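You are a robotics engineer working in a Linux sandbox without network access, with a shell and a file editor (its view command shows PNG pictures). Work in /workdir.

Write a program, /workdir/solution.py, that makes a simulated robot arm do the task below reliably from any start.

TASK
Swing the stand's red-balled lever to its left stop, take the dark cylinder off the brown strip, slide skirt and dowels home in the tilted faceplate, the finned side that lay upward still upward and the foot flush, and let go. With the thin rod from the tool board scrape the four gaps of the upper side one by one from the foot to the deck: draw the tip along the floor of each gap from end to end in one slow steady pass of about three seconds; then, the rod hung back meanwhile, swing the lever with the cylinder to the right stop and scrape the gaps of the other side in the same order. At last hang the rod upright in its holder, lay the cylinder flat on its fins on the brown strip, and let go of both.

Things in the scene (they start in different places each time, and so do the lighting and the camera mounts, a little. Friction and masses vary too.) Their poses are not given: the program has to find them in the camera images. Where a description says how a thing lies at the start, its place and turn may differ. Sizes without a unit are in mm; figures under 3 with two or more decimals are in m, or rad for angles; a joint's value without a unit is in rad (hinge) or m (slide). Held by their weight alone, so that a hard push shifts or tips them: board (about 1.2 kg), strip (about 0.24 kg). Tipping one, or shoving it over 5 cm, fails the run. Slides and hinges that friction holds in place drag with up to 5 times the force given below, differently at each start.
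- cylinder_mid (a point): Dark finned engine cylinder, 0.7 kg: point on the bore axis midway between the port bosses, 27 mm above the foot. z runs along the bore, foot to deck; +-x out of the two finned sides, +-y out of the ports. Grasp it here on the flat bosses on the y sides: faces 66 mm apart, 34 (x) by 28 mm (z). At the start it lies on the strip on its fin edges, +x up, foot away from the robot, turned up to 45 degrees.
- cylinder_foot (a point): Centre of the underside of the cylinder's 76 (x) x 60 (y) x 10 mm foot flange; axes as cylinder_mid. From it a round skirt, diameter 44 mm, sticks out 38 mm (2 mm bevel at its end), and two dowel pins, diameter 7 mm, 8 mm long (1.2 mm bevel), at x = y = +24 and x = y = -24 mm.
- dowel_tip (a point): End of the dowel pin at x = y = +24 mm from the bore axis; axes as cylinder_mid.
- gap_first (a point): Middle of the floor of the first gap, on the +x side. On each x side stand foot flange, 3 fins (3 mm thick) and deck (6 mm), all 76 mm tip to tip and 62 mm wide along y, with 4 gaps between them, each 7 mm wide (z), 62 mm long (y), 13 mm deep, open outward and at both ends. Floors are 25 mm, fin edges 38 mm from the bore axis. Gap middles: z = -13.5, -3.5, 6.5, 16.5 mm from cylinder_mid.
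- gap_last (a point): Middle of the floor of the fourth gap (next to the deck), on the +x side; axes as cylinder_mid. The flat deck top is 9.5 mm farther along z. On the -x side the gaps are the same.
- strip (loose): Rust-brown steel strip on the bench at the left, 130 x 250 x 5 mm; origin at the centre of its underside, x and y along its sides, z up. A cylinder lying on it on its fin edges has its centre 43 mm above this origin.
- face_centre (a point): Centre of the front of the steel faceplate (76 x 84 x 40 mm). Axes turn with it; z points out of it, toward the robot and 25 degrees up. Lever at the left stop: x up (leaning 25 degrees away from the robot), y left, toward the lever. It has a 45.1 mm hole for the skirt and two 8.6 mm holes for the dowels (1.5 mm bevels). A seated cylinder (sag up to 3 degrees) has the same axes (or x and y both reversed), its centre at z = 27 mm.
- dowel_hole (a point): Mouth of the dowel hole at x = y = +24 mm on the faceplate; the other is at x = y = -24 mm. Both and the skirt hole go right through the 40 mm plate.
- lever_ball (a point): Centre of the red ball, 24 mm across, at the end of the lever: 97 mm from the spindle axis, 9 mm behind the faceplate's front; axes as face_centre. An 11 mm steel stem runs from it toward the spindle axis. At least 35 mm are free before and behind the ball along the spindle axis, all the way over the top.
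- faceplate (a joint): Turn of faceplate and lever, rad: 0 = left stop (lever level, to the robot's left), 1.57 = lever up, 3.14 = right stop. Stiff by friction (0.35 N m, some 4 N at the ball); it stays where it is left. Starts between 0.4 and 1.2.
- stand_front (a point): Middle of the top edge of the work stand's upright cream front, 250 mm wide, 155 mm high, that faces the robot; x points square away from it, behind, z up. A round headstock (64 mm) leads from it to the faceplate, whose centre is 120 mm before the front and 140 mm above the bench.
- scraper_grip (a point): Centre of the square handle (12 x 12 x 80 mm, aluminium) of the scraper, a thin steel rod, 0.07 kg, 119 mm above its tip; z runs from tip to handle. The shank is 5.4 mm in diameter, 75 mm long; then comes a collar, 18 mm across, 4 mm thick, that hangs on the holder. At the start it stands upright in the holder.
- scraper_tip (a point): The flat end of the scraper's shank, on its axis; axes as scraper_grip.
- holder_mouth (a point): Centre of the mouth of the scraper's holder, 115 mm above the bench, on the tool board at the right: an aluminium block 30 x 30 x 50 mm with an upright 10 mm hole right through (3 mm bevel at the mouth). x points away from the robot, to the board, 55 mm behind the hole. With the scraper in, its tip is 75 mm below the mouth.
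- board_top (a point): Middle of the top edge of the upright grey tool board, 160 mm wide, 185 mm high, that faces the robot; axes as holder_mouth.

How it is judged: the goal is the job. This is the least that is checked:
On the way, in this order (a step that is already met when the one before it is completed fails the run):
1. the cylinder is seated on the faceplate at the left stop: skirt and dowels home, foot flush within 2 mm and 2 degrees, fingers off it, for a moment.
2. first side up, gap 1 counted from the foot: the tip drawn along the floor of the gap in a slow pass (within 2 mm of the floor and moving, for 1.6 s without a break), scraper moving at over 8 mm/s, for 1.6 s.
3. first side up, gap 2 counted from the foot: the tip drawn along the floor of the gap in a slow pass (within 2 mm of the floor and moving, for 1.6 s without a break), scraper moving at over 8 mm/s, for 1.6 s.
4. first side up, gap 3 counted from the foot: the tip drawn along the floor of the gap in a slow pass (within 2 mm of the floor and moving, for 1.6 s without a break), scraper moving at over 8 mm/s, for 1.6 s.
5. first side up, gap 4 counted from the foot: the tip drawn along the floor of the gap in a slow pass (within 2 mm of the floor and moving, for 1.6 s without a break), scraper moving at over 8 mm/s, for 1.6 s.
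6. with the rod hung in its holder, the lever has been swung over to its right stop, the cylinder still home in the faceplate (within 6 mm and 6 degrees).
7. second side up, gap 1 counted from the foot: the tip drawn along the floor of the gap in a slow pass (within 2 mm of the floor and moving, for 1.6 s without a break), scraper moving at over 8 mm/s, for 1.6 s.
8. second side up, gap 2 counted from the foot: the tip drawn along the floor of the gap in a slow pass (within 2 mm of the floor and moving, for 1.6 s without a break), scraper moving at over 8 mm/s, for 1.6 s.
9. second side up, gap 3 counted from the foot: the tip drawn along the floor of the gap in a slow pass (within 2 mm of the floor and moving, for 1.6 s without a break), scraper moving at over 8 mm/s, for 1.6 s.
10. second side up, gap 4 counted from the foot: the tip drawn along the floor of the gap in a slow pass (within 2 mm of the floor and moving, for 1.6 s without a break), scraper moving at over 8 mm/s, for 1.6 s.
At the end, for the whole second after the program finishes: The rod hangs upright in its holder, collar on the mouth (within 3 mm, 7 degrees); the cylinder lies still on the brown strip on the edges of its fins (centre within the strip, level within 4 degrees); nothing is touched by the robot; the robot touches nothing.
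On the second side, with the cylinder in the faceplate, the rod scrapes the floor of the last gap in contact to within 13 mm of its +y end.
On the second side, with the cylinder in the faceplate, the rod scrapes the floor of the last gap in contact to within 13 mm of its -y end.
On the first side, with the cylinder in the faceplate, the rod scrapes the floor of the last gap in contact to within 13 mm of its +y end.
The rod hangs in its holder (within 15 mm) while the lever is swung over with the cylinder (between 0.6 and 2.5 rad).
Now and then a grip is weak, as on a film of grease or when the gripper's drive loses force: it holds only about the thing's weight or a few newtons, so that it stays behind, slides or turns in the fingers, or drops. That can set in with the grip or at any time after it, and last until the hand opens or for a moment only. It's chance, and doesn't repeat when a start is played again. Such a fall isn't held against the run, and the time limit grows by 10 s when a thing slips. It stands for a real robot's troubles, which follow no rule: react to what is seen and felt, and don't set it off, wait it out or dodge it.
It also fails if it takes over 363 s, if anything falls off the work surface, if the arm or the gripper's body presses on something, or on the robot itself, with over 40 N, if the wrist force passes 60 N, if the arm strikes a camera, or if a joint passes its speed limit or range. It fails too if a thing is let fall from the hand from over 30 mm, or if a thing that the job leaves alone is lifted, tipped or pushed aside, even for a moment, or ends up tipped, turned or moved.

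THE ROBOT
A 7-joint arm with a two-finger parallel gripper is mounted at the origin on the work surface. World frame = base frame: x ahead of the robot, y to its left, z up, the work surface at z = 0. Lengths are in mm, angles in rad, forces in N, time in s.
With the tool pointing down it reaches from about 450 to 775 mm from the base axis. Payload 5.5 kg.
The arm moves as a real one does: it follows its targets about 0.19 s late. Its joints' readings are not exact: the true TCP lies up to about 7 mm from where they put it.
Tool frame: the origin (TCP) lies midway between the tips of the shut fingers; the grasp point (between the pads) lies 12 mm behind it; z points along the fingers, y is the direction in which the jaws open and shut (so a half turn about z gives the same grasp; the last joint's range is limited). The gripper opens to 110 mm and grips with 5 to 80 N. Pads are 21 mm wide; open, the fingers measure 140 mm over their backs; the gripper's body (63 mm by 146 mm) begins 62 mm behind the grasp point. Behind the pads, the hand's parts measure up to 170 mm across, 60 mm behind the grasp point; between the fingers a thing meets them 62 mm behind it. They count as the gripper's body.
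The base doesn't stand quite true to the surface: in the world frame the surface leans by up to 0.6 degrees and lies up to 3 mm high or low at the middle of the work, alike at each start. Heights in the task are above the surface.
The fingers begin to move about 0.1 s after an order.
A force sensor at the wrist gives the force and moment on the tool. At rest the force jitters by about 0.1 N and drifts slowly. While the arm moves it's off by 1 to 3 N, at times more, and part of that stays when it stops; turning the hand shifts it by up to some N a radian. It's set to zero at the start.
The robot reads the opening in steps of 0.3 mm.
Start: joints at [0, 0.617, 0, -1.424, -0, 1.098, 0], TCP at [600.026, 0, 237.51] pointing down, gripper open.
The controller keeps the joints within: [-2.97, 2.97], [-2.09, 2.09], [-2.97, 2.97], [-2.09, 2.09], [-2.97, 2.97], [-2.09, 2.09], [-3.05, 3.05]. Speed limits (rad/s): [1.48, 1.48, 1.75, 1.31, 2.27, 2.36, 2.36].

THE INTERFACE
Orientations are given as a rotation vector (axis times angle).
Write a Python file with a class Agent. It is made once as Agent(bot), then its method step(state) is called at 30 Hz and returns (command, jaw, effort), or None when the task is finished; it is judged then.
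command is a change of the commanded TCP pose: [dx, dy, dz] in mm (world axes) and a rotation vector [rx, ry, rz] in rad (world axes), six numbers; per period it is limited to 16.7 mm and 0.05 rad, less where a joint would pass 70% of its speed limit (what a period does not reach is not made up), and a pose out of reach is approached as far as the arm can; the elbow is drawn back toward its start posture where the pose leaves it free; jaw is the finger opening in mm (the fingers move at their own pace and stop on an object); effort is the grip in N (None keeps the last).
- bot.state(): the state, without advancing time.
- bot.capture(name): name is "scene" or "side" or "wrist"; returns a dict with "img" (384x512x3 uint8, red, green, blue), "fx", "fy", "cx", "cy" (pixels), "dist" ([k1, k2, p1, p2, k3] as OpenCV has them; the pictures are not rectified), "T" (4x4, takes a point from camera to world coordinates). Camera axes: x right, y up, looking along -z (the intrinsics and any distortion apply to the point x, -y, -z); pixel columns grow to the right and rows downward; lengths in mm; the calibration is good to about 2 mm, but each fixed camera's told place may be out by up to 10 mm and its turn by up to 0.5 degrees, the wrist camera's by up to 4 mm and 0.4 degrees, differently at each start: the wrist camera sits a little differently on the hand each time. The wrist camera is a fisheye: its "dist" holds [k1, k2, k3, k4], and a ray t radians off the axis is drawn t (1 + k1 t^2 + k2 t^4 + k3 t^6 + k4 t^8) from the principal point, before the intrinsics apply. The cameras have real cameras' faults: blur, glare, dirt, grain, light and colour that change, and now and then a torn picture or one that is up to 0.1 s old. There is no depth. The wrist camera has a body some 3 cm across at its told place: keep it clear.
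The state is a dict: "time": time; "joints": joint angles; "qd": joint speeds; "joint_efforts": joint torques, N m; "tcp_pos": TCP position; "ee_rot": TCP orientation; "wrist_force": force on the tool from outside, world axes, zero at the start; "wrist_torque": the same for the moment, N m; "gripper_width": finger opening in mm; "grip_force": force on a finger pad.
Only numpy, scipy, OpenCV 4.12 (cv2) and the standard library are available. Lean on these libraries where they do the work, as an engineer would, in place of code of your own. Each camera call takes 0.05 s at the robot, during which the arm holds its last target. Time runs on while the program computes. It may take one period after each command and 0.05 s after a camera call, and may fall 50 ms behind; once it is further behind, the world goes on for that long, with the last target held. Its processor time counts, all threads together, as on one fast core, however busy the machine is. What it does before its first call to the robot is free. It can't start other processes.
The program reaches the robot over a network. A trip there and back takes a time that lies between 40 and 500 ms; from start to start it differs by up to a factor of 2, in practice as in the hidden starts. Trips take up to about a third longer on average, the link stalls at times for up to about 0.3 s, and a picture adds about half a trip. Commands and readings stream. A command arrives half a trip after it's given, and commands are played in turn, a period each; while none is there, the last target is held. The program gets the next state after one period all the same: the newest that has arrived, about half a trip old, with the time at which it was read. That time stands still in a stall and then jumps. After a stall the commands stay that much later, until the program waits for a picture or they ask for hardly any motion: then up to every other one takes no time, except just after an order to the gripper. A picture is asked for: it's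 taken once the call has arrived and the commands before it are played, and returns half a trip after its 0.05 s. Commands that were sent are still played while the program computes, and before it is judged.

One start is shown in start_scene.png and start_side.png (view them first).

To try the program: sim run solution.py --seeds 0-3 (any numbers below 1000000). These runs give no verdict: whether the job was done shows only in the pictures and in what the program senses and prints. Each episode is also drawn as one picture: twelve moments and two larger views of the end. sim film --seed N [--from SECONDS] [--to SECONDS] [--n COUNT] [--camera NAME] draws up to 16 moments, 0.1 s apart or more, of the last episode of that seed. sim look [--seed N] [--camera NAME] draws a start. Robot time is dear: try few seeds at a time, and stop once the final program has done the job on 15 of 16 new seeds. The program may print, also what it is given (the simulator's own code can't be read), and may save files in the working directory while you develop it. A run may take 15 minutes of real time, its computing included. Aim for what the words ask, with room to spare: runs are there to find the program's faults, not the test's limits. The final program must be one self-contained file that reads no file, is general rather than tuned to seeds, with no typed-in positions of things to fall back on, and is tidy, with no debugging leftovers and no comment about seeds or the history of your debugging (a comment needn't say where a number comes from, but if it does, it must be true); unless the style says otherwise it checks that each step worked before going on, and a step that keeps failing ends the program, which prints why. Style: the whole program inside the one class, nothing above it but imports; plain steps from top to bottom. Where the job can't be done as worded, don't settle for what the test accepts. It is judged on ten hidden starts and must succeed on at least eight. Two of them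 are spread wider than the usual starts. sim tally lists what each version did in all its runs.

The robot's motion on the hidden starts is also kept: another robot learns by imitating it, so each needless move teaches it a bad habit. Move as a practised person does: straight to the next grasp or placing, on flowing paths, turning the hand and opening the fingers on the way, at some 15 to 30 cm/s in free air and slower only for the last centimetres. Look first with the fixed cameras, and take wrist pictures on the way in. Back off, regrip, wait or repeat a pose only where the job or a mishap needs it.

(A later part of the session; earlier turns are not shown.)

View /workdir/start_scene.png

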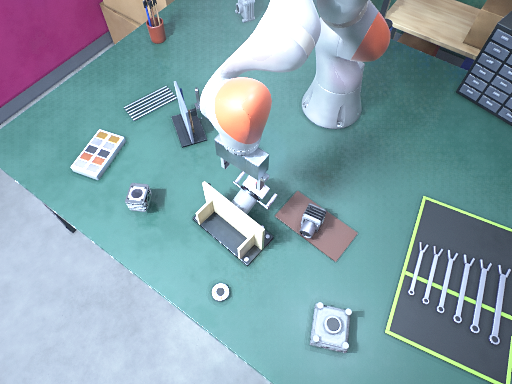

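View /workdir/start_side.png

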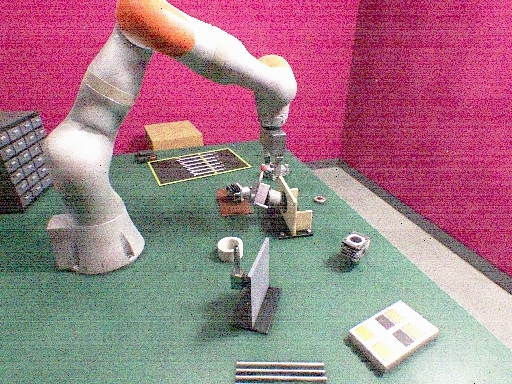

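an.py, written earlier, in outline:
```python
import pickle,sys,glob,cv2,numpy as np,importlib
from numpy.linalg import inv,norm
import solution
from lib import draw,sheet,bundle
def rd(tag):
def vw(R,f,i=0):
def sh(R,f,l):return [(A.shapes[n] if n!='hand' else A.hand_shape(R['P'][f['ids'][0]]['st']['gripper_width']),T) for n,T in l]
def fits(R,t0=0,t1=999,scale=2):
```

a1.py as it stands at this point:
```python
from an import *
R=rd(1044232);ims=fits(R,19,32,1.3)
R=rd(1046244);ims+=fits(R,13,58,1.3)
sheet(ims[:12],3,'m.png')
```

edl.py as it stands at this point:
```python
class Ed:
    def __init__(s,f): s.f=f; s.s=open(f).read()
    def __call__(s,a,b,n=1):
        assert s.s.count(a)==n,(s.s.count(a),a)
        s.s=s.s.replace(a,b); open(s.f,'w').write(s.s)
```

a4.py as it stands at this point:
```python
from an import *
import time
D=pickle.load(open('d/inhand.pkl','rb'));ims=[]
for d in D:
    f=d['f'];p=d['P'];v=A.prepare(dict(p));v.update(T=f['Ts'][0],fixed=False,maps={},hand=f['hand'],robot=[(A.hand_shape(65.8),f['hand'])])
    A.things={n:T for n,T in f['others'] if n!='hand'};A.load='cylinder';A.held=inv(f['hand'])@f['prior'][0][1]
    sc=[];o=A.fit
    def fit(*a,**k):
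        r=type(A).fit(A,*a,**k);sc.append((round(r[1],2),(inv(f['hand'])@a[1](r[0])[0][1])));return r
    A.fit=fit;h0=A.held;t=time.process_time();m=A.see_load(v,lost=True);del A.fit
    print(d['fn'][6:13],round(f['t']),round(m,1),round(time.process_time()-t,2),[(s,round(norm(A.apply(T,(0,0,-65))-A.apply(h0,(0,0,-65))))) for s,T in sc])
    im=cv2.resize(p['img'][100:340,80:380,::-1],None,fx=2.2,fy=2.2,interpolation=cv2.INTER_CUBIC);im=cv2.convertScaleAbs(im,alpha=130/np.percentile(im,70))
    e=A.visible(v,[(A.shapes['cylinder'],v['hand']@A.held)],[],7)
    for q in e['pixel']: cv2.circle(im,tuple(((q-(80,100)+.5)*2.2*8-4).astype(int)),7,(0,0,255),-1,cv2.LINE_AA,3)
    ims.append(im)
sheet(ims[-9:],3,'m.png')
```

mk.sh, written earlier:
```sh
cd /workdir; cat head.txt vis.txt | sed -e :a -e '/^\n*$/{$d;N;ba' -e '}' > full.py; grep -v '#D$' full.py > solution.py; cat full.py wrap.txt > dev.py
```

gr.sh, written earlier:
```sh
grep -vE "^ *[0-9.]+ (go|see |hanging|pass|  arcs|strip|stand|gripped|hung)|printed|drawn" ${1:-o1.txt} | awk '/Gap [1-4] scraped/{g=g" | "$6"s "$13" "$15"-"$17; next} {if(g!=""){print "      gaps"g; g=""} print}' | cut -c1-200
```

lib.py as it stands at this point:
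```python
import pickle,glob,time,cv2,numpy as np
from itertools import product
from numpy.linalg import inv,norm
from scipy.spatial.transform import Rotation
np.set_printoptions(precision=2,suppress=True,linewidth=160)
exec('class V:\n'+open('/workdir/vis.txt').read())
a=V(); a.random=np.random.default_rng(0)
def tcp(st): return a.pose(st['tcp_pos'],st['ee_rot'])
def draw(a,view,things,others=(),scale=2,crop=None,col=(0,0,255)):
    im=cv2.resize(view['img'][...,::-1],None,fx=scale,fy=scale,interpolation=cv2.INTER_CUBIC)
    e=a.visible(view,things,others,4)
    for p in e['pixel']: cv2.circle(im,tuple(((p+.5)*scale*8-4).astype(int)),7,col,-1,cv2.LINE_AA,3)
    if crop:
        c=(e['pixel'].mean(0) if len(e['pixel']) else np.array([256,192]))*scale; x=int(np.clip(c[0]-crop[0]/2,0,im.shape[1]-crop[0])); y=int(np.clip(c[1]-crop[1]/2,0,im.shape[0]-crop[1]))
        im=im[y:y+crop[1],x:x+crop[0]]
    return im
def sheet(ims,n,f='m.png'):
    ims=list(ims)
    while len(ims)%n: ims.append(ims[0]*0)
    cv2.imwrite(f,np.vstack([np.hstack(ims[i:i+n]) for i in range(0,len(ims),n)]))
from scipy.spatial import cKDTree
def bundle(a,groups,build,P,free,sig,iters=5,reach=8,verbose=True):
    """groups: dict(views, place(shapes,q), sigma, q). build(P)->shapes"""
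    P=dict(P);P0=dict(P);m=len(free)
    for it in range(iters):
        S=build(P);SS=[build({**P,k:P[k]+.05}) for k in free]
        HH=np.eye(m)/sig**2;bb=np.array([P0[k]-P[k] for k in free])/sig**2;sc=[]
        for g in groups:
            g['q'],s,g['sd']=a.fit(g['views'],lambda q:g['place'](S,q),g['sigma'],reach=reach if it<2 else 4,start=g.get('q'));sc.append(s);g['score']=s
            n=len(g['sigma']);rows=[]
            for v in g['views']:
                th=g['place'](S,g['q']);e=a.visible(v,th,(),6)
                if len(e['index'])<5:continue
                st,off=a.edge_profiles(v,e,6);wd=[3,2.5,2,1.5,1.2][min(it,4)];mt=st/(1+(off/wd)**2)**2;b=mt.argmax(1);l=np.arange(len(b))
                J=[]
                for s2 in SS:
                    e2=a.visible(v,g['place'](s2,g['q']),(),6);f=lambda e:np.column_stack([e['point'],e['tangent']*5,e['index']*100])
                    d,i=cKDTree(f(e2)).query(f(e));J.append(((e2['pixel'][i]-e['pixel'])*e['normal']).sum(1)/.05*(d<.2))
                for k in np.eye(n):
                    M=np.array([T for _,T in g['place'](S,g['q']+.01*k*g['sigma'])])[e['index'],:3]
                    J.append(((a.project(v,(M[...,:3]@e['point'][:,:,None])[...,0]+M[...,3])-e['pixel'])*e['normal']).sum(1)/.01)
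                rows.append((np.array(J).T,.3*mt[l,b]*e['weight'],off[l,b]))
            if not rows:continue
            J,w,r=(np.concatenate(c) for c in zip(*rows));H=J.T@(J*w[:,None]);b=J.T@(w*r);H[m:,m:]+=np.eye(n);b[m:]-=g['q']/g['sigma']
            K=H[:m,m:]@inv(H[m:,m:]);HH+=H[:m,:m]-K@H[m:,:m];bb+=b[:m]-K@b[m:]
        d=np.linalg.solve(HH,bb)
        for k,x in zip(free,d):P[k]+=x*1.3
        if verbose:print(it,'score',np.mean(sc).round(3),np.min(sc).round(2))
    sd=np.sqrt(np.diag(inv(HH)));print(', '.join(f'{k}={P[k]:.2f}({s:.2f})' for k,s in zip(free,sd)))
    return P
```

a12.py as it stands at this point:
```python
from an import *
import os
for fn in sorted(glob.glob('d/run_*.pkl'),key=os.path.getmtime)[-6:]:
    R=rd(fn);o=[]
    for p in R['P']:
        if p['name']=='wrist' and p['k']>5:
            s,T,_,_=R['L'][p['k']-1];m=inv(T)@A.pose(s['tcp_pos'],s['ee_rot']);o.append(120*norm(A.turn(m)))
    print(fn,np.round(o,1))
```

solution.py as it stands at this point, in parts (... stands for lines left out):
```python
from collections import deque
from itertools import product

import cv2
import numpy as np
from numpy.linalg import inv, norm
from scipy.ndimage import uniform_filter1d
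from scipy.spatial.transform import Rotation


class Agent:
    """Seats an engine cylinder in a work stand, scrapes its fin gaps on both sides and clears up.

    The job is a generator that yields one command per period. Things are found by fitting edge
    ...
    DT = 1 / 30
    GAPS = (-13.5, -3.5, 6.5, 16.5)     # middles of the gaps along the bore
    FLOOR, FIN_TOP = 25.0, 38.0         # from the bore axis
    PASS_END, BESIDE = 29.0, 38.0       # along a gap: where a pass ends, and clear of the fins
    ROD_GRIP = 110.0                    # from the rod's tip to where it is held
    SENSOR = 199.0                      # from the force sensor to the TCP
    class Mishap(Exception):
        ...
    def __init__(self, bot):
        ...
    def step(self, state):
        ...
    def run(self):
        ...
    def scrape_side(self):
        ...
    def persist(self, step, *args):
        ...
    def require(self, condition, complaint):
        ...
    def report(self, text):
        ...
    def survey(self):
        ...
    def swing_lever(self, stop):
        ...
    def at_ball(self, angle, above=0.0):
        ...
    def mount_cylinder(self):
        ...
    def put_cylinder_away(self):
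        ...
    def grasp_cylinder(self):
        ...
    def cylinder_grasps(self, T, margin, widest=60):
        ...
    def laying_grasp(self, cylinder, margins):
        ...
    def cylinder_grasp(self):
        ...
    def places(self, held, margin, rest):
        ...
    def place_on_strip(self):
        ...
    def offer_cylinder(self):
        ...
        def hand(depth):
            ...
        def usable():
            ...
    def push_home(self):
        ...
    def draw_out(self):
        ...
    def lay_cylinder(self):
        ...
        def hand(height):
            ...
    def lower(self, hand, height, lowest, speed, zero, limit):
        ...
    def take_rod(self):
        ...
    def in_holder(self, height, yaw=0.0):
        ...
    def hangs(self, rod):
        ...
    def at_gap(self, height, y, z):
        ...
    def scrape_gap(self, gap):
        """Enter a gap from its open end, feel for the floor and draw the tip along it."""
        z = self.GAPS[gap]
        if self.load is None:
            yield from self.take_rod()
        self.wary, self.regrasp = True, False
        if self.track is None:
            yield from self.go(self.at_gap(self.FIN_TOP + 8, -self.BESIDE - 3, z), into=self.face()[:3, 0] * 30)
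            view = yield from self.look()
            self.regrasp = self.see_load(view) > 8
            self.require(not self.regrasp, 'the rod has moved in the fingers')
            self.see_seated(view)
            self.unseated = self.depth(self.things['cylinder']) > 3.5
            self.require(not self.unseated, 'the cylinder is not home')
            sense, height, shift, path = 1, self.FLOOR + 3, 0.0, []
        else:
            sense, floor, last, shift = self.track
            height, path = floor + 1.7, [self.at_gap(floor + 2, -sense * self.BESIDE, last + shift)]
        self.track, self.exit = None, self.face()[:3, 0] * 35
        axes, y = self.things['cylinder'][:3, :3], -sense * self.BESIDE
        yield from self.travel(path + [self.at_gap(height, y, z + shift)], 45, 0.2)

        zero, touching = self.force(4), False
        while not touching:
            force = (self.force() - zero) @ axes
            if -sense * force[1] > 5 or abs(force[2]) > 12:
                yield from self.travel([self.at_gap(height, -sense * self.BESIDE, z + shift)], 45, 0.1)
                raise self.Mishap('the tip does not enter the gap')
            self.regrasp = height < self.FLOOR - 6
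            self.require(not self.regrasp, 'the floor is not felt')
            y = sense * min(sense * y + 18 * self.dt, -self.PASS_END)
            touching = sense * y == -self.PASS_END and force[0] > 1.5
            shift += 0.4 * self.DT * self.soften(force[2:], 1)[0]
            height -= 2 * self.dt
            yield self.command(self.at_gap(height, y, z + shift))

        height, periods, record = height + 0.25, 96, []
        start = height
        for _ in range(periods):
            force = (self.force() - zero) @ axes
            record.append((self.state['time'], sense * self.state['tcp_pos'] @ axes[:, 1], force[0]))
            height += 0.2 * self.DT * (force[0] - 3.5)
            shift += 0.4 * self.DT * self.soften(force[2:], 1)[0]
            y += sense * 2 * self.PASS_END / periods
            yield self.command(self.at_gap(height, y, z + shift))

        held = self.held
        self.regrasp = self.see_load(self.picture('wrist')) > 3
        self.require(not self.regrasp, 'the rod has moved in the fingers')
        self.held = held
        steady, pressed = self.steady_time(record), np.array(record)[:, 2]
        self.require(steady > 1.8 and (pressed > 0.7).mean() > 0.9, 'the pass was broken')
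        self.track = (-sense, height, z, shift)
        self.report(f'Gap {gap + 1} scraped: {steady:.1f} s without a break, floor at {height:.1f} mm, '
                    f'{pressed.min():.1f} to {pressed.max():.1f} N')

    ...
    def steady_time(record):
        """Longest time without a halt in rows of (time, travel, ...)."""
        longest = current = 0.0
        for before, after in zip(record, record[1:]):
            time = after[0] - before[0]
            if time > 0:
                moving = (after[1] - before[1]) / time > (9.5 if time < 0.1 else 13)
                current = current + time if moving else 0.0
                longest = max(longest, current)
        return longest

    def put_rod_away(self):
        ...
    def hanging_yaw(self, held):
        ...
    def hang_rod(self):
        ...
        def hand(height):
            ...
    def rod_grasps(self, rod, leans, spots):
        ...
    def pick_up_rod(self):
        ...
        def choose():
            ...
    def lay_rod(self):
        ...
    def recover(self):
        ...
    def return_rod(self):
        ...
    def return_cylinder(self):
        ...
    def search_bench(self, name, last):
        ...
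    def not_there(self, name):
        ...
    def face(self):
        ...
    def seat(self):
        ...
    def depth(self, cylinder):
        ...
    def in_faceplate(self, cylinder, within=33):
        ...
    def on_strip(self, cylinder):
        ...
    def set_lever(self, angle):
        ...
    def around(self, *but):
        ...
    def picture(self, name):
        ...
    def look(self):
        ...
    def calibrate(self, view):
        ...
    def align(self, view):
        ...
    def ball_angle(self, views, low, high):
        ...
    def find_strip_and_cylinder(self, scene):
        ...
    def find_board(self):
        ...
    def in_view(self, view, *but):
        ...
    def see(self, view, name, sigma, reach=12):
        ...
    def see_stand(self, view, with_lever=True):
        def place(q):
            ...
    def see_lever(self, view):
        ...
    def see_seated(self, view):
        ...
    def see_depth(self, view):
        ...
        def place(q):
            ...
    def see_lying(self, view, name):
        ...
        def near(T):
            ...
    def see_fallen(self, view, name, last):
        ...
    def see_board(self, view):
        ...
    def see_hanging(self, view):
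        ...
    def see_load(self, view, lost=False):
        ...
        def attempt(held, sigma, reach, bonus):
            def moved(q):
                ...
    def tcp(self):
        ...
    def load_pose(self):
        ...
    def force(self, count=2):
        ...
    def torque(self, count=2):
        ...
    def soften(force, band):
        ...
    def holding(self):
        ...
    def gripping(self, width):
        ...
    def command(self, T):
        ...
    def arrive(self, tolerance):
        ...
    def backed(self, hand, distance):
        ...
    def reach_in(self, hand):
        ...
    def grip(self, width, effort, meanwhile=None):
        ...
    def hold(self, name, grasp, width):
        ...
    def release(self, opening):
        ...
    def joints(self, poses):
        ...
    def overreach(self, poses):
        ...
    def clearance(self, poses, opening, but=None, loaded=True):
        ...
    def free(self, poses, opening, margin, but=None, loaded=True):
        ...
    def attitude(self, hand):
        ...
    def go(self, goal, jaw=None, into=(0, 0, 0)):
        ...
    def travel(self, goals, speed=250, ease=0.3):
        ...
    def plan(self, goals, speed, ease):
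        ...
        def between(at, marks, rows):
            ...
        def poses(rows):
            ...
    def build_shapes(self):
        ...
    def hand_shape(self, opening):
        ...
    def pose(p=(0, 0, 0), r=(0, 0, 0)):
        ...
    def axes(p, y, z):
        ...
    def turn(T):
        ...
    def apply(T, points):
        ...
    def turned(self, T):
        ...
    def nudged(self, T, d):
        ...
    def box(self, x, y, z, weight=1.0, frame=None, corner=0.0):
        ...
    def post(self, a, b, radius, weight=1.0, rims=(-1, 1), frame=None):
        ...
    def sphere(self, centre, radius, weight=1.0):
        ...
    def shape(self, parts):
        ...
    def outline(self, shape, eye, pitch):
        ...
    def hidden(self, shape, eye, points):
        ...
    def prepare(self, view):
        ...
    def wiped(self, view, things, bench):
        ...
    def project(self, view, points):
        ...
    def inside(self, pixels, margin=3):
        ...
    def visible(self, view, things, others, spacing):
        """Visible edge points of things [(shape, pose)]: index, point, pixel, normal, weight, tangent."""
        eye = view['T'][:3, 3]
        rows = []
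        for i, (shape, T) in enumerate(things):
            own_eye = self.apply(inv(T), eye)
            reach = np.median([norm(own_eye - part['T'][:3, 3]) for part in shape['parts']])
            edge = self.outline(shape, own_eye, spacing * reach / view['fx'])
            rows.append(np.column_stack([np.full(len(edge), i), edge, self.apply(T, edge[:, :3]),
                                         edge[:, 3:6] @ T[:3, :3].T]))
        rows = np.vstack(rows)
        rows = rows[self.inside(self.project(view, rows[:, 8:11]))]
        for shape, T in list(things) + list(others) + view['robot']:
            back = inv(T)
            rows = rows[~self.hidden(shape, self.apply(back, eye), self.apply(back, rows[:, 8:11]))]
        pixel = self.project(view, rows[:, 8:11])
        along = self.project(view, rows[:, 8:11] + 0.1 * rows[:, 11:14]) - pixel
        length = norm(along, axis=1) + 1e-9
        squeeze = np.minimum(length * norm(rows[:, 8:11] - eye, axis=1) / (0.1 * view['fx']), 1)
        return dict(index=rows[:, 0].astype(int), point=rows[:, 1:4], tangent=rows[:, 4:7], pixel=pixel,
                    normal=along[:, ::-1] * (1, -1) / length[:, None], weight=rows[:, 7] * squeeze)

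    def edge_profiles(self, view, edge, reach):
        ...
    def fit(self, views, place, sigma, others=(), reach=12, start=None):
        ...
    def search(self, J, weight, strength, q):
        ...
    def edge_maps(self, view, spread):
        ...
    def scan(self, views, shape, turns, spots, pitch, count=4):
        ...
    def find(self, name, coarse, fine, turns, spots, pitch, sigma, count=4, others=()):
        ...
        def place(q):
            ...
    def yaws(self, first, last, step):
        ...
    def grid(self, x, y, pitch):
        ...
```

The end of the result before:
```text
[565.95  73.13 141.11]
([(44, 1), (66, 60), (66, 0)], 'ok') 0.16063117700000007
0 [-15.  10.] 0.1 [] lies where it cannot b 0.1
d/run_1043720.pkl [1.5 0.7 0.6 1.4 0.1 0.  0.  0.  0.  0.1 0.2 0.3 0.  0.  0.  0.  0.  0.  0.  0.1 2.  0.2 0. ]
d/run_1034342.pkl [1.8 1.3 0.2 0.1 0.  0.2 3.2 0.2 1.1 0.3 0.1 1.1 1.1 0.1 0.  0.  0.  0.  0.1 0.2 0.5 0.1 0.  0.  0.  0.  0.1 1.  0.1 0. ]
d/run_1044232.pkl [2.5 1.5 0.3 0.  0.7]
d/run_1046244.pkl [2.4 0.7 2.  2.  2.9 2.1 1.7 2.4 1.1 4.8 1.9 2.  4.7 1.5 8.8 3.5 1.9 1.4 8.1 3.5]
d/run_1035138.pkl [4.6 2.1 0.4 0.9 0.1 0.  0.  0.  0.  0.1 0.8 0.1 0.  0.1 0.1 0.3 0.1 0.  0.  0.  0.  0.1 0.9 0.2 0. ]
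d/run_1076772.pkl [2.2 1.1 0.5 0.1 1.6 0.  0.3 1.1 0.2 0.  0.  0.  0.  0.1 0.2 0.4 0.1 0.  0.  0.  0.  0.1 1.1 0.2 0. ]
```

```bash
cd /workdir && sed -i "s/s.PLAN\[s.tag\]/s.PLAN.get(s.tag, (0, 0, 0))/" hook.txt; cat dev.py hook.txt > devh.py; sim run devh.py --seeds 9,10,12,13 > o1.txt 2>&1; sh gr.sh
```

```text
seed 9: ran (131.89 s, 4.08 s of it while the program computed)
  peaks (forces smoothed over 0.04 s; joint_speed as a share of its limit): {'wrist_N': 28.42, 'joint_speed': 0.65}
    tag 1046244
      7.5 s  Lever at the left stop
       9.7 lying [-6.613 -1.078  2.207] 0.839
     12.9 s  Mishap in mount_cylinder: the grip on the cylinder is weak
     13.0 s  Mishap in mount_cylinder: the cylinder has left the hand
      15.1 searched [[ -0.001  -0.641  -0.767 420.33 ]
      20.1 lying [-2.427  1.729 -1.573] 0.67
     21.6 s  Mishap in mount_cylinder: the cylinder must be taken anew
      26.1 laid 2.167 [-0.553 -0.277  4.986]
      31.0 lying [-0.947 -1.213 -2.248] 0.866
      42.1 seated [-2.591  0.457  1.18 ] [ 0.001  0.004 -0.   ] [10.998 -3.012 16.105] 0.0
     42.4 s  Cylinder seated, pushed with 16 N
      49.0 seated depth 0.33 0.874
      gaps | 2.9s 24.9 1.9-5.1 | 2.9s 24.3 2.0-4.4 | 2.9s 24.1 2.1-4.7 | 2.9s 23.4 2.0-3.9
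     75.8 s  Rod hung in its holder
     86.0 s  Lever at the right stop
      91.9 seated depth 0.13 0.88
      gaps | 2.9s 24.6 2.7-5.8 | 2.9s 24.1 1.9-4.2 | 2.9s 23.7 2.0-4.6 | 2.9s 23.2 2.1-3.9
    118.9 s  Rod hung in its holder
     121.4 seated depth 1.793 0.945
     129.0 laid -0.0 [-1.077 -1.19   5.853]
     130.5 lying [-0.061  0.027 -0.823] 0.853
    130.5 s  Cylinder on the strip
    130.5 s  Done
seed 10: stopped at 30.98 s: the force at the wrist passed 60 N (30.98 s, 4.08 s of it while the program computed)
  peaks (forces smoothed over 0.04 s; joint_speed as a share of its limit): {'wrist_N': 62.71, 'joint_speed': 0.58}
    tag 1044232
      8.4 s  Lever at the left stop
      10.9 lying [-2.359 -3.122  1.114] 0.896
     16.9 s  Mishap in mount_cylinder: the cylinder has left the hand
      18.7 seated depth 0.8 0.207
     18.7 s  Mishap in mount_cylinder: the cylinder is not where it was thought to be
      20.6 searched [[ -0.919   0.392  -0.031 501.861]
      26.5 lying [ 1.423 -0.57  -0.717] 0.657
     28.1 s  Mishap in mount_cylinder: the cylinder must be taken anew
seed 12: ran (121.66 s, 1.62 s of it while the program computed)
  peaks (forces smoothed over 0.04 s; joint_speed as a share of its limit): {'wrist_N': 31.77, 'joint_speed': 0.5}
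    tag 1046892
      8.1 s  Lever at the left stop
      10.4 lying [-3.786  2.185  1.671] 0.823
      20.9 seated [-1.027 -0.042 -0.143] [ 0.003  0.008 -0.   ] [14.978 -0.094 14.523] 0.0
     21.2 s  Cylinder seated, pushed with 15 N
      28.5 seated depth 0.384 0.881
     34.7 s  Mishap in scrape_gap: the pass was broken
      36.2 seated depth 0.854 0.897
      gaps | 2.9s 24.6 2.0-7.3 | 2.8s 24.4 2.3-4.9 | 2.8s 24.0 2.3-6.2 | 2.8s 23.9 2.3-5.7
     64.3 s  Rod hung in its holder
     75.8 s  Lever at the right stop
      82.1 seated depth 0.233 0.85
      gaps | 2.8s 27.1 1.9-7.2 | 2.8s 27.0 2.2-5.0 | 2.9s 26.5 2.2-5.3 | 2.8s 26.2 2.2-5.2
    108.5 s  Rod hung in its holder
     111.2 seated depth 1.607 0.989
     118.5 laid 1.083 [-0.904 -0.702  7.002]
     120.2 lying [-0.142 -0.001 -0.791] 0.773
    120.2 s  Cylinder on the strip
    120.2 s  Done
seed 13: ran (119.97 s, 1.42 s of it while the program computed)
  peaks (forces smoothed over 0.04 s; joint_speed as a share of its limit): {'wrist_N': 30.19, 'joint_speed': 0.53}
    tag 1063374
      8.4 s  Lever at the left stop
      10.6 lying [-1.693  1.49   0.854] 0.874
      21.0 seated [-0.697  0.137 -0.644] [ 0.002  0.001 -0.   ] [12.041  0.165 13.624] 0.0
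     21.3 s  Cylinder seated, pushed with 14 N
     26.8 s  Mishap in scrape_gap: the grip on the rod is weak
      34.6 seated depth 0.559 0.933
      gaps | 2.0s 24.9 2.5-6.1 | 2.9s 24.5 2.0-5.3 | 2.9s 24.1 2.1-4.5 | 2.9s 23.7 2.2-5.3
     62.7 s  Rod hung in its holder
     73.8 s  Lever at the right stop
      79.8 seated depth 0.276 0.93
      gaps | 2.9s 25.1 2.4-6.1 | 2.9s 24.7 2.1-5.4 | 2.9s 24.3 1.9-4.6 | 2.9s 23.9 2.1-5.0
    107.3 s  Rod hung in its holder
     110.0 seated depth 0.936 1.002
     116.7 laid 1.5 [-1.039 -0.47   5.655]
     118.5 lying [-0.02  -0.417 -0.406] 0.865
    118.5 s  Cylinder on the strip
    118.5 s  Done
4 run
```

```bash
cd /workdir && awk '/^seed 10: /,/^seed 12: /' o1.txt | tail -16 | cut -c1-200; cat > a1.py <<'EOF'
from an import *
R=rd(1044232);ims=fits(R,19,32,1.3);trace(R,27.6,31,3)
sheet(ims[:12],3,'m.png')
R=rd(1046892);trace(R,31,34.7,3)
EOF
python3 a1.py; sim film --seed 10 --from 27.8 --to 30.95 --n 9 --camera side
```

View /workdir/m.png

```text
     18.7 s  Mishap in mount_cylinder: the cylinder is not where it was thought to be
      18.7 go 1 0 [ 36.388 133.225]
      20.6 searched [[ -0.919   0.392  -0.031 501.861]
     [  0.392   0.92    0.015  93.492]
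     [  0.034   0.002  -0.999  28.578]
     [  0.      0.      0.      1.   ]] 0.867
      20.6 go 1 0 [132.773  31.807]
      26.5 lying [ 1.423 -0.57  -0.717] 0.657
      26.5 see strip [-0.556 -1.517 -0.027  0.     0.    -0.002] 0.991
      28.1 gripped 65.424 79.998
     28.1 s  Mishap in mount_cylinder: the cylinder must be taken anew
      28.4 see load [0.599 0.658 0.645 0.66  0.333 0.389 0.745] [-23.645   0.01  -11.044]
      28.4 go 3 0 [  8.446 120.849]
      28.4   arcs [1.815 4.1   0.   ]
      30.6 see load [0.899 0.869] [0.023 0.05  0.205]
seed 12: ran (121.66 s, 1.62 s of it while the program computed)
27.61 [ 421.42 -287.69   44.49] err [-0.01 -0.04 -6.67] F [1.41 0.18 1.31] M [ 0.01 -0.28 -0.05] w91.9 g0
27.71 [ 421.42 -287.69   44.49] err [-0.07  0.01 -2.55] F [1.79 0.47 0.8 ] M [ 0.02 -0.28 -0.06] w91.9 g0
27.81 [ 421.42 -287.69   44.49] err [-0.06  0.01 -0.9 ] F [ 1.77 -0.04  0.03] M [ 0.   -0.3  -0.05] w91.9 g0
27.91 [ 421.42 -287.69   44.49] err [-0.03  0.01 -0.31] F [1.59 0.34 0.37] M [ 0.01 -0.29 -0.06] w81.4 g0
28.01 [ 421.42 -287.69   44.49] err [-0.02  0.01 -0.1 ] F [1.54 0.2  0.1 ] M [ 0.   -0.28 -0.05] w70.6 g0
28.11 [ 421.42 -287.69   44.49] err [-0.02 -0.02 -0.04] F [ 0.69  1.04 -1.48] M [ 0.08 -0.45 -0.06] w65.8 g54
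28.57 [ 421.53 -287.69   42.79] err [-0.13 -0.    1.67] F [ 1.05  0.47 -2.53] M [ 0.   -0.43 -0.05] w65.4 g80
28.67 [ 421.86 -287.5    35.07] err [-0.37 -0.09  9.24] F [ 1.13  0.47 -1.85] M [ 0.   -0.42 -0.05] w65.4 g80
28.77 [ 420.7  -285.28   18.32] err [ 2.18 -0.36 23.1 ] F [0.35 0.15 7.6 ] M [ 0.03 -0.55 -0.05] w65.4 g80
28.87 [ 415.19 -279.1    -4.78] err [13.08  0.51 34.11] F [ 0.92 -0.3   7.73] M [ 0.04 -0.53 -0.05] w65.4 g80
28.97 [ 404.85 -270.35  -30.56] err [32.19  5.88 33.96] F [ 1.82 -0.25  8.08] M [ 0.05 -0.46 -0.06] w65.4 g80
29.07 [ 392.45 -262.79  -56.69] err [50.69 17.35 23.92] F [3.02 0.93 7.8 ] M [ 0.03 -0.34 -0.06] w65.4 g80
29.17 [ 380.31 -258.3   -82.09] err [60.26 31.83 12.33] F [3.49 1.17 5.84] M [-0.02 -0.29 -0.05] w65.4 g80
29.27 [ 368.72 -256.61 -105.86] err [61.03 44.94  4.08] F [1.81 1.12 5.72] M [ 0.01 -0.26 -0.05] w65.4 g80
29.37 [ 357.99 -257.57 -127.86] err [56.45 55.17 -0.66] F [1.52 0.88 6.23] M [ 0.05 -0.24 -0.07] w65.4 g80
29.47 [ 348.69 -261.12 -148.12] err [49.48 62.93 -3.55] F [3.21 0.12 6.8 ] M [ 0.09 -0.1  -0.07] w65.4 g80
29.57 [ 341.91 -267.29 -166.69] err [40.57 69.09 -5.11] F [2.24 1.27 6.05] M [ 0.09  0.05 -0.07] w65.4 g80
29.67 [ 339.65 -275.2  -181.2 ] err [28.71 71.68 -6.38] F [ 0.93 -0.19  7.06] M [ 0.09  0.21 -0.08] w65.4 g80
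29.77 [ 342.34 -282.05 -187.42] err [14.49 66.11 -9.04] F [1.72 0.99 6.3 ] M [ 0.06  0.34 -0.07] w65.4 g80
29.87 [ 346.67 -285.45 -185.18] err [  2.13  50.61 -13.47] F [ 2.89 -0.4   5.78] M [ 0.1   0.47 -0.06] w65.4 g80
29.97 [ 349.06 -286.26 -181.66] err [ -4.21  31.07 -15.16] F [ 2.22 -1.79  5.05] M [ 0.17  0.6  -0.07] w65.4 g80
30.07 [ 349.52 -286.27 -180.45] err [ -4.73  15.23 -12.2 ] F [ 3.92 -0.92  5.19] M [ 0.23  0.76 -0.07] w65.4 g80
30.17 [ 349.52 -286.27 -180.45] err [-2.91  6.21 -6.98] F [ 4.61 -1.06  6.59] M [ 0.16  0.87 -0.06] w65.4 g80
30.27 [ 349.52 -286.27 -180.45] err [-1.31  2.28 -2.94] F [ 4.05 -0.23  6.96] M [ 0.09  0.89 -0.04] w65.4 g80
30.37 [ 349.52 -286.27 -180.45] err [-0.52  0.86 -0.93] F [4.23 0.2  6.57] M [ 0.04  0.87 -0.04] w65.4 g80
30.68 [ 350.77 -286.03 -177.24] err [-1.23  0.09 -3.37] F [3.37 0.37 5.86] M [ 0.01  0.88 -0.04] w65.4 g80
30.77 [ 353.92 -285.47 -169.12] err [ -4.27   0.07 -12.16] F [3.38 0.49 5.65] M [ 0.01  0.87 -0.04] w65.4 g80
30.88 [ 356.38 -285.31 -162.45] err [ -6.42   0.05 -18.4 ] F [3.03 0.69 4.73] M [-0.01  0.82 -0.04] w65.4 g80
31.00 [   6.35  341.05 -431.17] err [-0.02  0.01 -0.79] F [ 0.55 -0.04 -1.41] M [-0.6  -0.15  0.04] w11.5 g70
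31.10 [   7.55  341.05 -431.35] err [-1.24  0.01 -0.46] F [ 0.24 -0.34 -3.32] M [-0.49 -0.23  0.02] w11.5 g70
31.21 [   9.37  341.05 -431.37] err [-3.07  0.01 -0.29] F [ 0.13 -0.72 -5.53] M [-0.37 -0.28  0.03] w11.5 g70
31.30 [  11.18  341.05 -431.42] err [-4.88 -0.   -0.12] F [-0.3  -0.93 -7.07] M [-0.28 -0.32  0.03] w11.5 g70
31.41 [  12.99  341.05 -431.49] err [-6.03  0.02 -0.05] F [-0.63 -0.84 -5.7 ] M [-0.44 -0.37  0.03] w11.5 g70
31.50 [  14.8   341.05 -431.53] err [-6.61  0.02 -0.  ] F [-0.63 -0.72 -5.42] M [-0.44 -0.45  0.03] w11.5 g70
31.60 [  16.62  341.05 -431.56] err [-6.79  0.02 -0.  ] F [-0.76 -0.66 -5.17] M [-0.45 -0.42  0.02] w11.5 g70
31.70 [  18.43  341.05 -431.59] err [-6.85  0.02 -0.01] F [-0.65 -0.5  -4.45] M [-0.46 -0.38  0.04] w11.5 g70
31.80 [  20.24  341.05 -431.61] err [-6.86  0.02 -0.03] F [-0.87 -0.14 -4.14] M [-0.47 -0.35  0.02] w11.5 g70
31.90 [  22.05  341.05 -431.62] err [-6.86  0.02 -0.05] F [-0.4  -0.41 -4.11] M [-0.5  -0.34  0.03] w11.5 g70
32.00 [  23.87  341.05 -431.62] err [-6.86  0.02 -0.07] F [-0.58 -0.33 -3.79] M [-0.51 -0.31  0.04] w11.5 g70
32.11 [  25.68  341.05 -431.63] err [-6.71  0.02 -0.08] F [-0.4  -0.33 -4.19] M [-0.48 -0.36  0.03] w11.5 g70
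32.20 [  27.49  341.05 -431.65] err [-6.86  0.03 -0.09] F [-0.41 -0.01 -4.31] M [-0.49 -0.33  0.03] w11.5 g70
32.30 [  29.3   341.05 -431.66] err [-6.86  0.02 -0.09] F [-0.45 -0.54 -4.4 ] M [-0.5  -0.34  0.03] w11.5 g70
32.41 [  31.12  341.05 -431.67] err [-6.71  0.02 -0.09] F [-0.15 -0.07 -3.56] M [-0.51 -0.3   0.03] w11.5 g70
32.50 [  32.93  341.05 -431.67] err [-6.86  0.02 -0.09] F [-0.44 -0.08 -3.34] M [-0.51 -0.32  0.03] w11.5 g70
32.58 [  34.74  341.05 -431.66] err [-7.16  0.03 -0.11] F [ 0.15 -0.08 -3.35] M [-0.49 -0.32  0.03] w11.5 g70
32.58 [  36.55  341.05 -431.66] err [-8.97  0.03 -0.12] F [ 0.15 -0.08 -3.35] M [-0.49 -0.32  0.03] w11.5 g70
32.80 [  38.37  341.05 -431.65] err [-6.96  0.03 -0.14] F [-0.31 -0.47 -3.51] M [-0.51 -0.29  0.02] w11.5 g70
32.90 [  40.18  341.05 -431.65] err [-7.82  0.03 -0.14] F [-0.4  -0.17 -3.52] M [-0.53 -0.33  0.03] w11.5 g70
33.00 [  41.99  341.05 -431.65] err [-8.62  0.03 -0.14] F [-0.13 -0.37 -3.71] M [-0.52 -0.32  0.03] w11.5 g70
33.11 [  43.8   341.05 -431.66] err [-8.81  0.03 -0.13] F [-0.55 -0.19 -4.03] M [-0.51 -0.32  0.02] w11.5 g70
33.21 [  45.62  341.05 -431.67] err [-8.92  0.03 -0.12] F [-0.54 -0.2  -4.05] M [-0.5  -0.33  0.03] w11.5 g70
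33.30 [  47.43  341.05 -431.68] err [-9.11  0.03 -0.11] F [-0.35 -0.32 -3.83] M [-0.5  -0.34  0.03] w11.5 g70
33.41 [  49.24  341.05 -431.68] err [-8.97  0.03 -0.11] F [-0.19 -0.35 -3.98] M [-0.5  -0.33  0.02] w11.5 g70
33.50 [  51.05  341.05 -431.69] err [-9.12  0.03 -0.1 ] F [-0.39 -0.51 -3.78] M [-0.51 -0.33  0.03] w11.5 g70
33.61 [  52.87  341.05 -431.69] err [-8.97  0.03 -0.1 ] F [-0.19  0.02 -3.13] M [-0.52 -0.31  0.03] w11.5 g70
33.71 [  54.68  341.05 -431.7 ] err [-8.97  0.03 -0.1 ] F [-0.03  0.01 -3.48] M [-0.52 -0.31  0.02] w11.5 g70
33.80 [  56.49  341.05 -431.7 ] err [-9.12  0.03 -0.1 ] F [-0.58  0.23 -3.89] M [-0.52 -0.29  0.03] w11.5 g70
33.90 [  58.3   341.05 -431.7 ] err [-9.12  0.03 -0.1 ] F [-0.57 -0.02 -3.75] M [-0.52 -0.3   0.03] w11.5 g70
34.00 [  60.12  341.05 -431.7 ] err [-9.12  0.03 -0.1 ] F [ 0.03 -0.22 -3.18] M [-0.54 -0.27  0.02] w11.5 g70
34.10 [  61.93  341.05 -431.69] err [-9.11  0.03 -0.11] F [ 0.21  0.43 -2.96] M [-0.55 -0.25  0.03] w11.5 g70
34.21 [  63.74  341.05 -431.68] err [-8.95  0.03 -0.11] F [ 0.08  0.16 -2.97] M [-0.58 -0.24  0.03] w11.5 g70
34.70 [  64.35  341.06 -432.35] err [-1.01  0.01  0.61] F [ 0.09  0.24 -2.05] M [-0.58 -0.17  0.03] w11.5 g70
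picture: /workdir/pics/part_6_10.png
```

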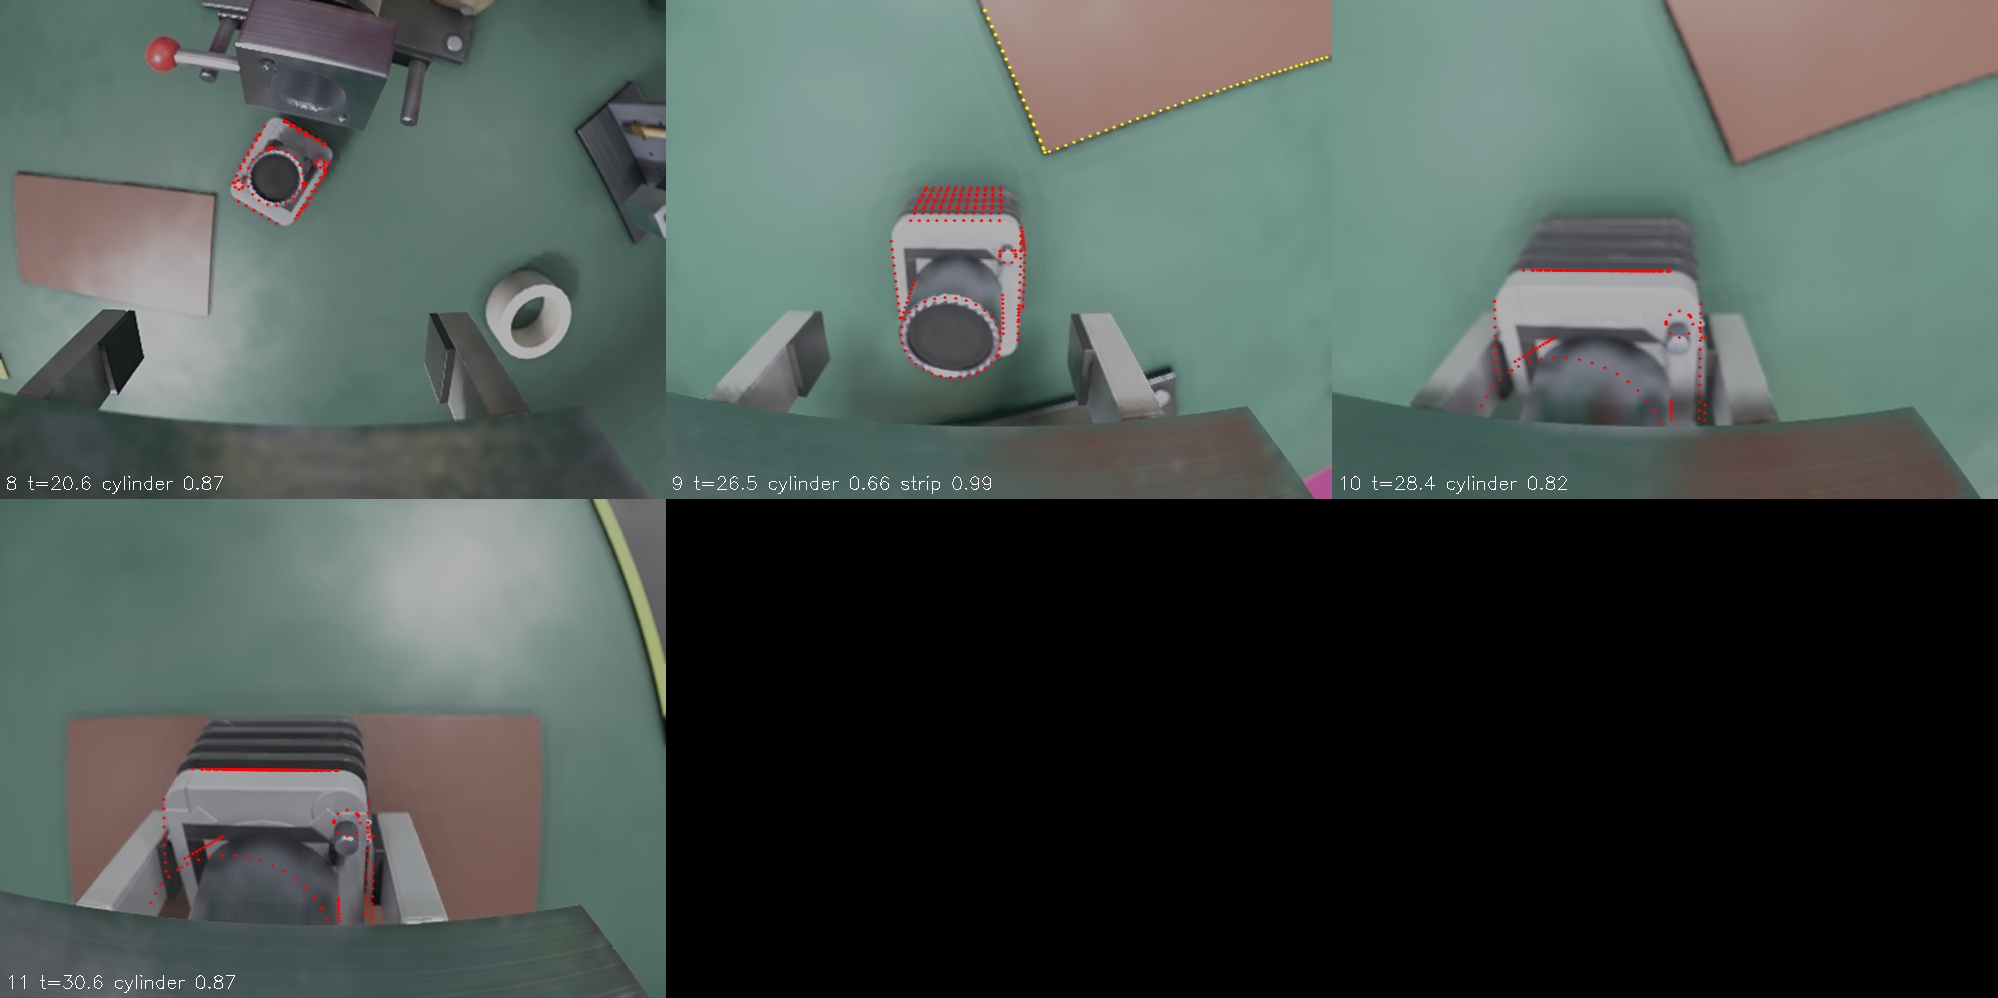

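```bash
cd /workdir && cp solution.py sol_before.py && cat > ed14.py <<'EOF'
from edl import Ed
rep=Ed('vis.txt')
rep("""        return dict(index=rows[:, 0].astype(int), point=rows[:, 1:4], tangent=rows[:, 4:7], pixel=pixel,
                    normal=along[:, ::-1] * (1, -1) / length[:, None], weight=rows[:, 7] * squeeze)
""","""        along /= length[:, None]
        normal, weight = along[:, ::-1] * (1, -1), rows[:, 7] * squeeze
        if not view['fixed']:           # edges that fall on one line in the picture count only once
            a, b = cKDTree(pixel).query_pairs(spacing / 2, output_type='ndarray').T
            same = (abs(((pixel[a] - pixel[b]) * normal[a]).sum(1)) < 1.3) & (abs((along[a] * along[b]).sum(1)) > 0.95)
            a, b = a[same], b[same]
            weight /= np.maximum(1, squeeze + np.bincount([*a, *b], squeeze[[*b, *a]], len(pixel)))
        return dict(index=rows[:, 0].astype(int), point=rows[:, 1:4], pixel=pixel, normal=normal, weight=weight)
""")
rep("Visible edge points of things [(shape, pose)]: index, point, pixel, normal, weight, tangent.","Visible edge points of things [(shape, pose)]: index, point, pixel, normal and weight.")
rep("np.bincount([*a, *b], squeeze[[*b, *a]], len(pixel))","np.bincount(np.r_[a, b], squeeze[np.r_[b, a]], len(pixel))")
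rep=Ed('head.txt')
rep("from scipy.spatial.transform","from scipy.spatial import cKDTree\nfrom scipy.spatial.transform")
rep("height + 0.25, 96, []","height + 0.25, 100, []")
rep("steady > 1.8 and","steady > 1.7 and")
rep('''        """Longest time without a halt in rows of (time, travel, ...)."""''','''        """Longest time without a halt in rows of (time, travel, ...); the arm runs on after the last."""''')
rep("""                longest = max(longest, current)
        return longest""","""                longest = max(longest, current)
        return max(longest, current + 0.2)""")
EOF
python3 ed14.py; sh mk.sh; cat > a13.py <<'EOF'
from an import *
import os,sol_before
B=sol_before.Agent(None);S={}
for fn in sorted(glob.glob('d/run_*.pkl'),key=os.path.getmtime)[-9:]:
    R=rd(fn);best={}
    for f in R['F']:
        k=(f['ids'][0],f['things'][0][0],len(f['things']),round(f['sigma'][0],1) in (.7,3,2) and f['things'][0][0]=='rod')
        if R['P'][f['ids'][0]]['name']=='wrist' and len(f['sigma'])>=6 and (k not in best or f['score']>best[k]['score']):best[k]=f
    for k,f in best.items():
        v=vw(R,f);th=sh(R,f,f['things']);oth=sh(R,f,f['others']);T0=th[0][1]
        o=[X.fit([v],lambda q:[(s,X.nudged(T0,q)@inv(T0)@T) for s,T in th],(.7,.7,.7,.003,.003,.003),oth,4) for X in (B,A)]
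        S.setdefault(k[1:],[]).append((o[0][1],o[1][1],norm(o[0][0][:3]-o[1][0][:3])))
for k,x in S.items():x=np.array(x);print(k,len(x),'mean',x.mean(0),'min',x.min(0),'maxmove',x[:,2].max().round(2))
R=rd(1044232);f=[f for f in R['F'] if f['ids'][0]==10][0];v=vw(R,f);v['robot']=[(A.hand_shape(65.8),f['hand'])]
A.things={};A.load='cylinder';A.held=inv(f['hand'])@f['prior'][0][1];print(A.see_load(v,True))
EOF
python3 a13.py; python3 a4.py | cut -c1-130
```

```text
('hand', 1, False) 9 mean [0.8  0.8  0.02] min [0.67 0.66 0.01] maxmove 0.03
('stand', 1, False) 26 mean [0.72 0.72 0.05] min [0.58 0.58 0.01] maxmove 0.15
('stand', 2, False) 54 mean [0.69 0.7  0.06] min [0.46 0.45 0.  ] maxmove 0.17
('cylinder', 1, False) 79 mean [0.79 0.78 0.01] min [0.15 0.15 0.  ] maxmove 0.1
('strip', 1, False) 13 mean [0.85 0.84 0.02] min [0.73 0.73 0.  ] maxmove 0.06
('board', 1, False) 37 mean [0.74 0.74 0.06] min [0.53 0.53 0.  ] maxmove 0.18
('rod', 1, False) 19 mean [0.71 0.7  0.05] min [0.57 0.56 0.01] maxmove 0.19
('rod', 1, True) 105 mean [0.72 0.71 0.03] min [0.61 0.59 0.01] maxmove 0.1
0.9539862002634582
1041105 14 1.2 0.33 [(0.78, 1), (0.83, 1), (0.66, 1), (0.83, 1), (0.5, 17), (0.5, 9), (0.54, 11)]
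1041105 21 1.1 0.3 [(0.68, 1), (0.74, 1), (0.54, 11), (0.37, 58), (0.74, 6), (0.47, 32), (0.53, 8)]
1045688 16 0.6 0.27 [(0.78, 1), (0.81, 1), (0.81, 1), (0.66, 2), (0.59, 13), (0.52, 9), (0.58, 4)]
1059157 14 1.0 0.32 [(0.63, 1), (0.66, 1), (0.65, 2), (0.55, 2), (0.51, 12), (0.63, 1), (0.44, 10)]
1059157 123 0.5 0.33 [(0.6, 0), (0.63, 1), (0.63, 0), (0.51, 14), (0.58, 1), (0.52, 23), (0.38, 25)]
1056820 16 0.3 0.33 [(0.72, 0), (0.73, 0), (0.72, 0), (0.45, 1), (0.54, 14), (0.49, 11), (0.48, 19)]
1056820 127 0.4 0.23 [(0.81, 0), (0.8, 0), (0.8, 0), (0.6, 17), (0.58, 6), (0.53, 8), (0.59, 4)]
1049368 16 0.9 0.24 [(0.66, 0), (0.7, 1), (0.5, 1), (0.68, 2), (0.44, 11), (0.49, 16), (0.36, 18)]
1049368 109 0.2 0.32 [(0.79, 0), (0.8, 0), (0.8, 0), (0.7, 5), (0.54, 2), (0.63, 10), (0.47, 6)]
1059680 16 0.3 0.25 [(0.56, 0), (0.58, 1), (0.5, 1), (0.53, 3), (0.42, 14), (0.49, 14), (0.47, 5)]
1059680 108 0.6 0.34 [(0.74, 1), (0.75, 1), (0.75, 1), (0.66, 3), (0.54, 8), (0.56, 14), (0.47, 4)]
1043720 15 0.3 0.36 [(0.51, 0), (0.53, 0), (0.4, 7), (0.52, 0), (0.33, 41), (0.43, 3), (0.34, 19)]
1043720 122 0.7 0.35 [(0.64, 1), (0.65, 1), (0.65, 1), (0.47, 20), (0.45, 6), (0.53, 5), (0.5, 11)]
1034342 16 21.9 0.36 [(0.35, 1), (0.55, 3), (0.76, 22), (0.6, 22), (0.43, 23), (0.62, 33), (0.43, 33)]
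1034342 33 22.2 0.38 [(0.46, 1), (0.52, 2), (0.7, 22), (0.49, 10), (0.34, 57), (0.33, 5), (0.52, 25)]
1034342 36 0.1 0.46 [(0.86, 0), (0.85, 0), (0.85, 0), (0.83, 0), (0.82, 1), (0.56, 4), (0.58, 6)]
1034342 45 0.3 0.36 [(0.55, 0), (0.56, 0), (0.53, 1), (0.31, 53), (0.43, 24), (0.38, 64), (0.43, 2)]
1034342 164 4.2 0.37 [(0.54, 2), (0.84, 4), (0.81, 4), (0.78, 5), (0.49, 15), (0.55, 4), (0.49, 34)]
```

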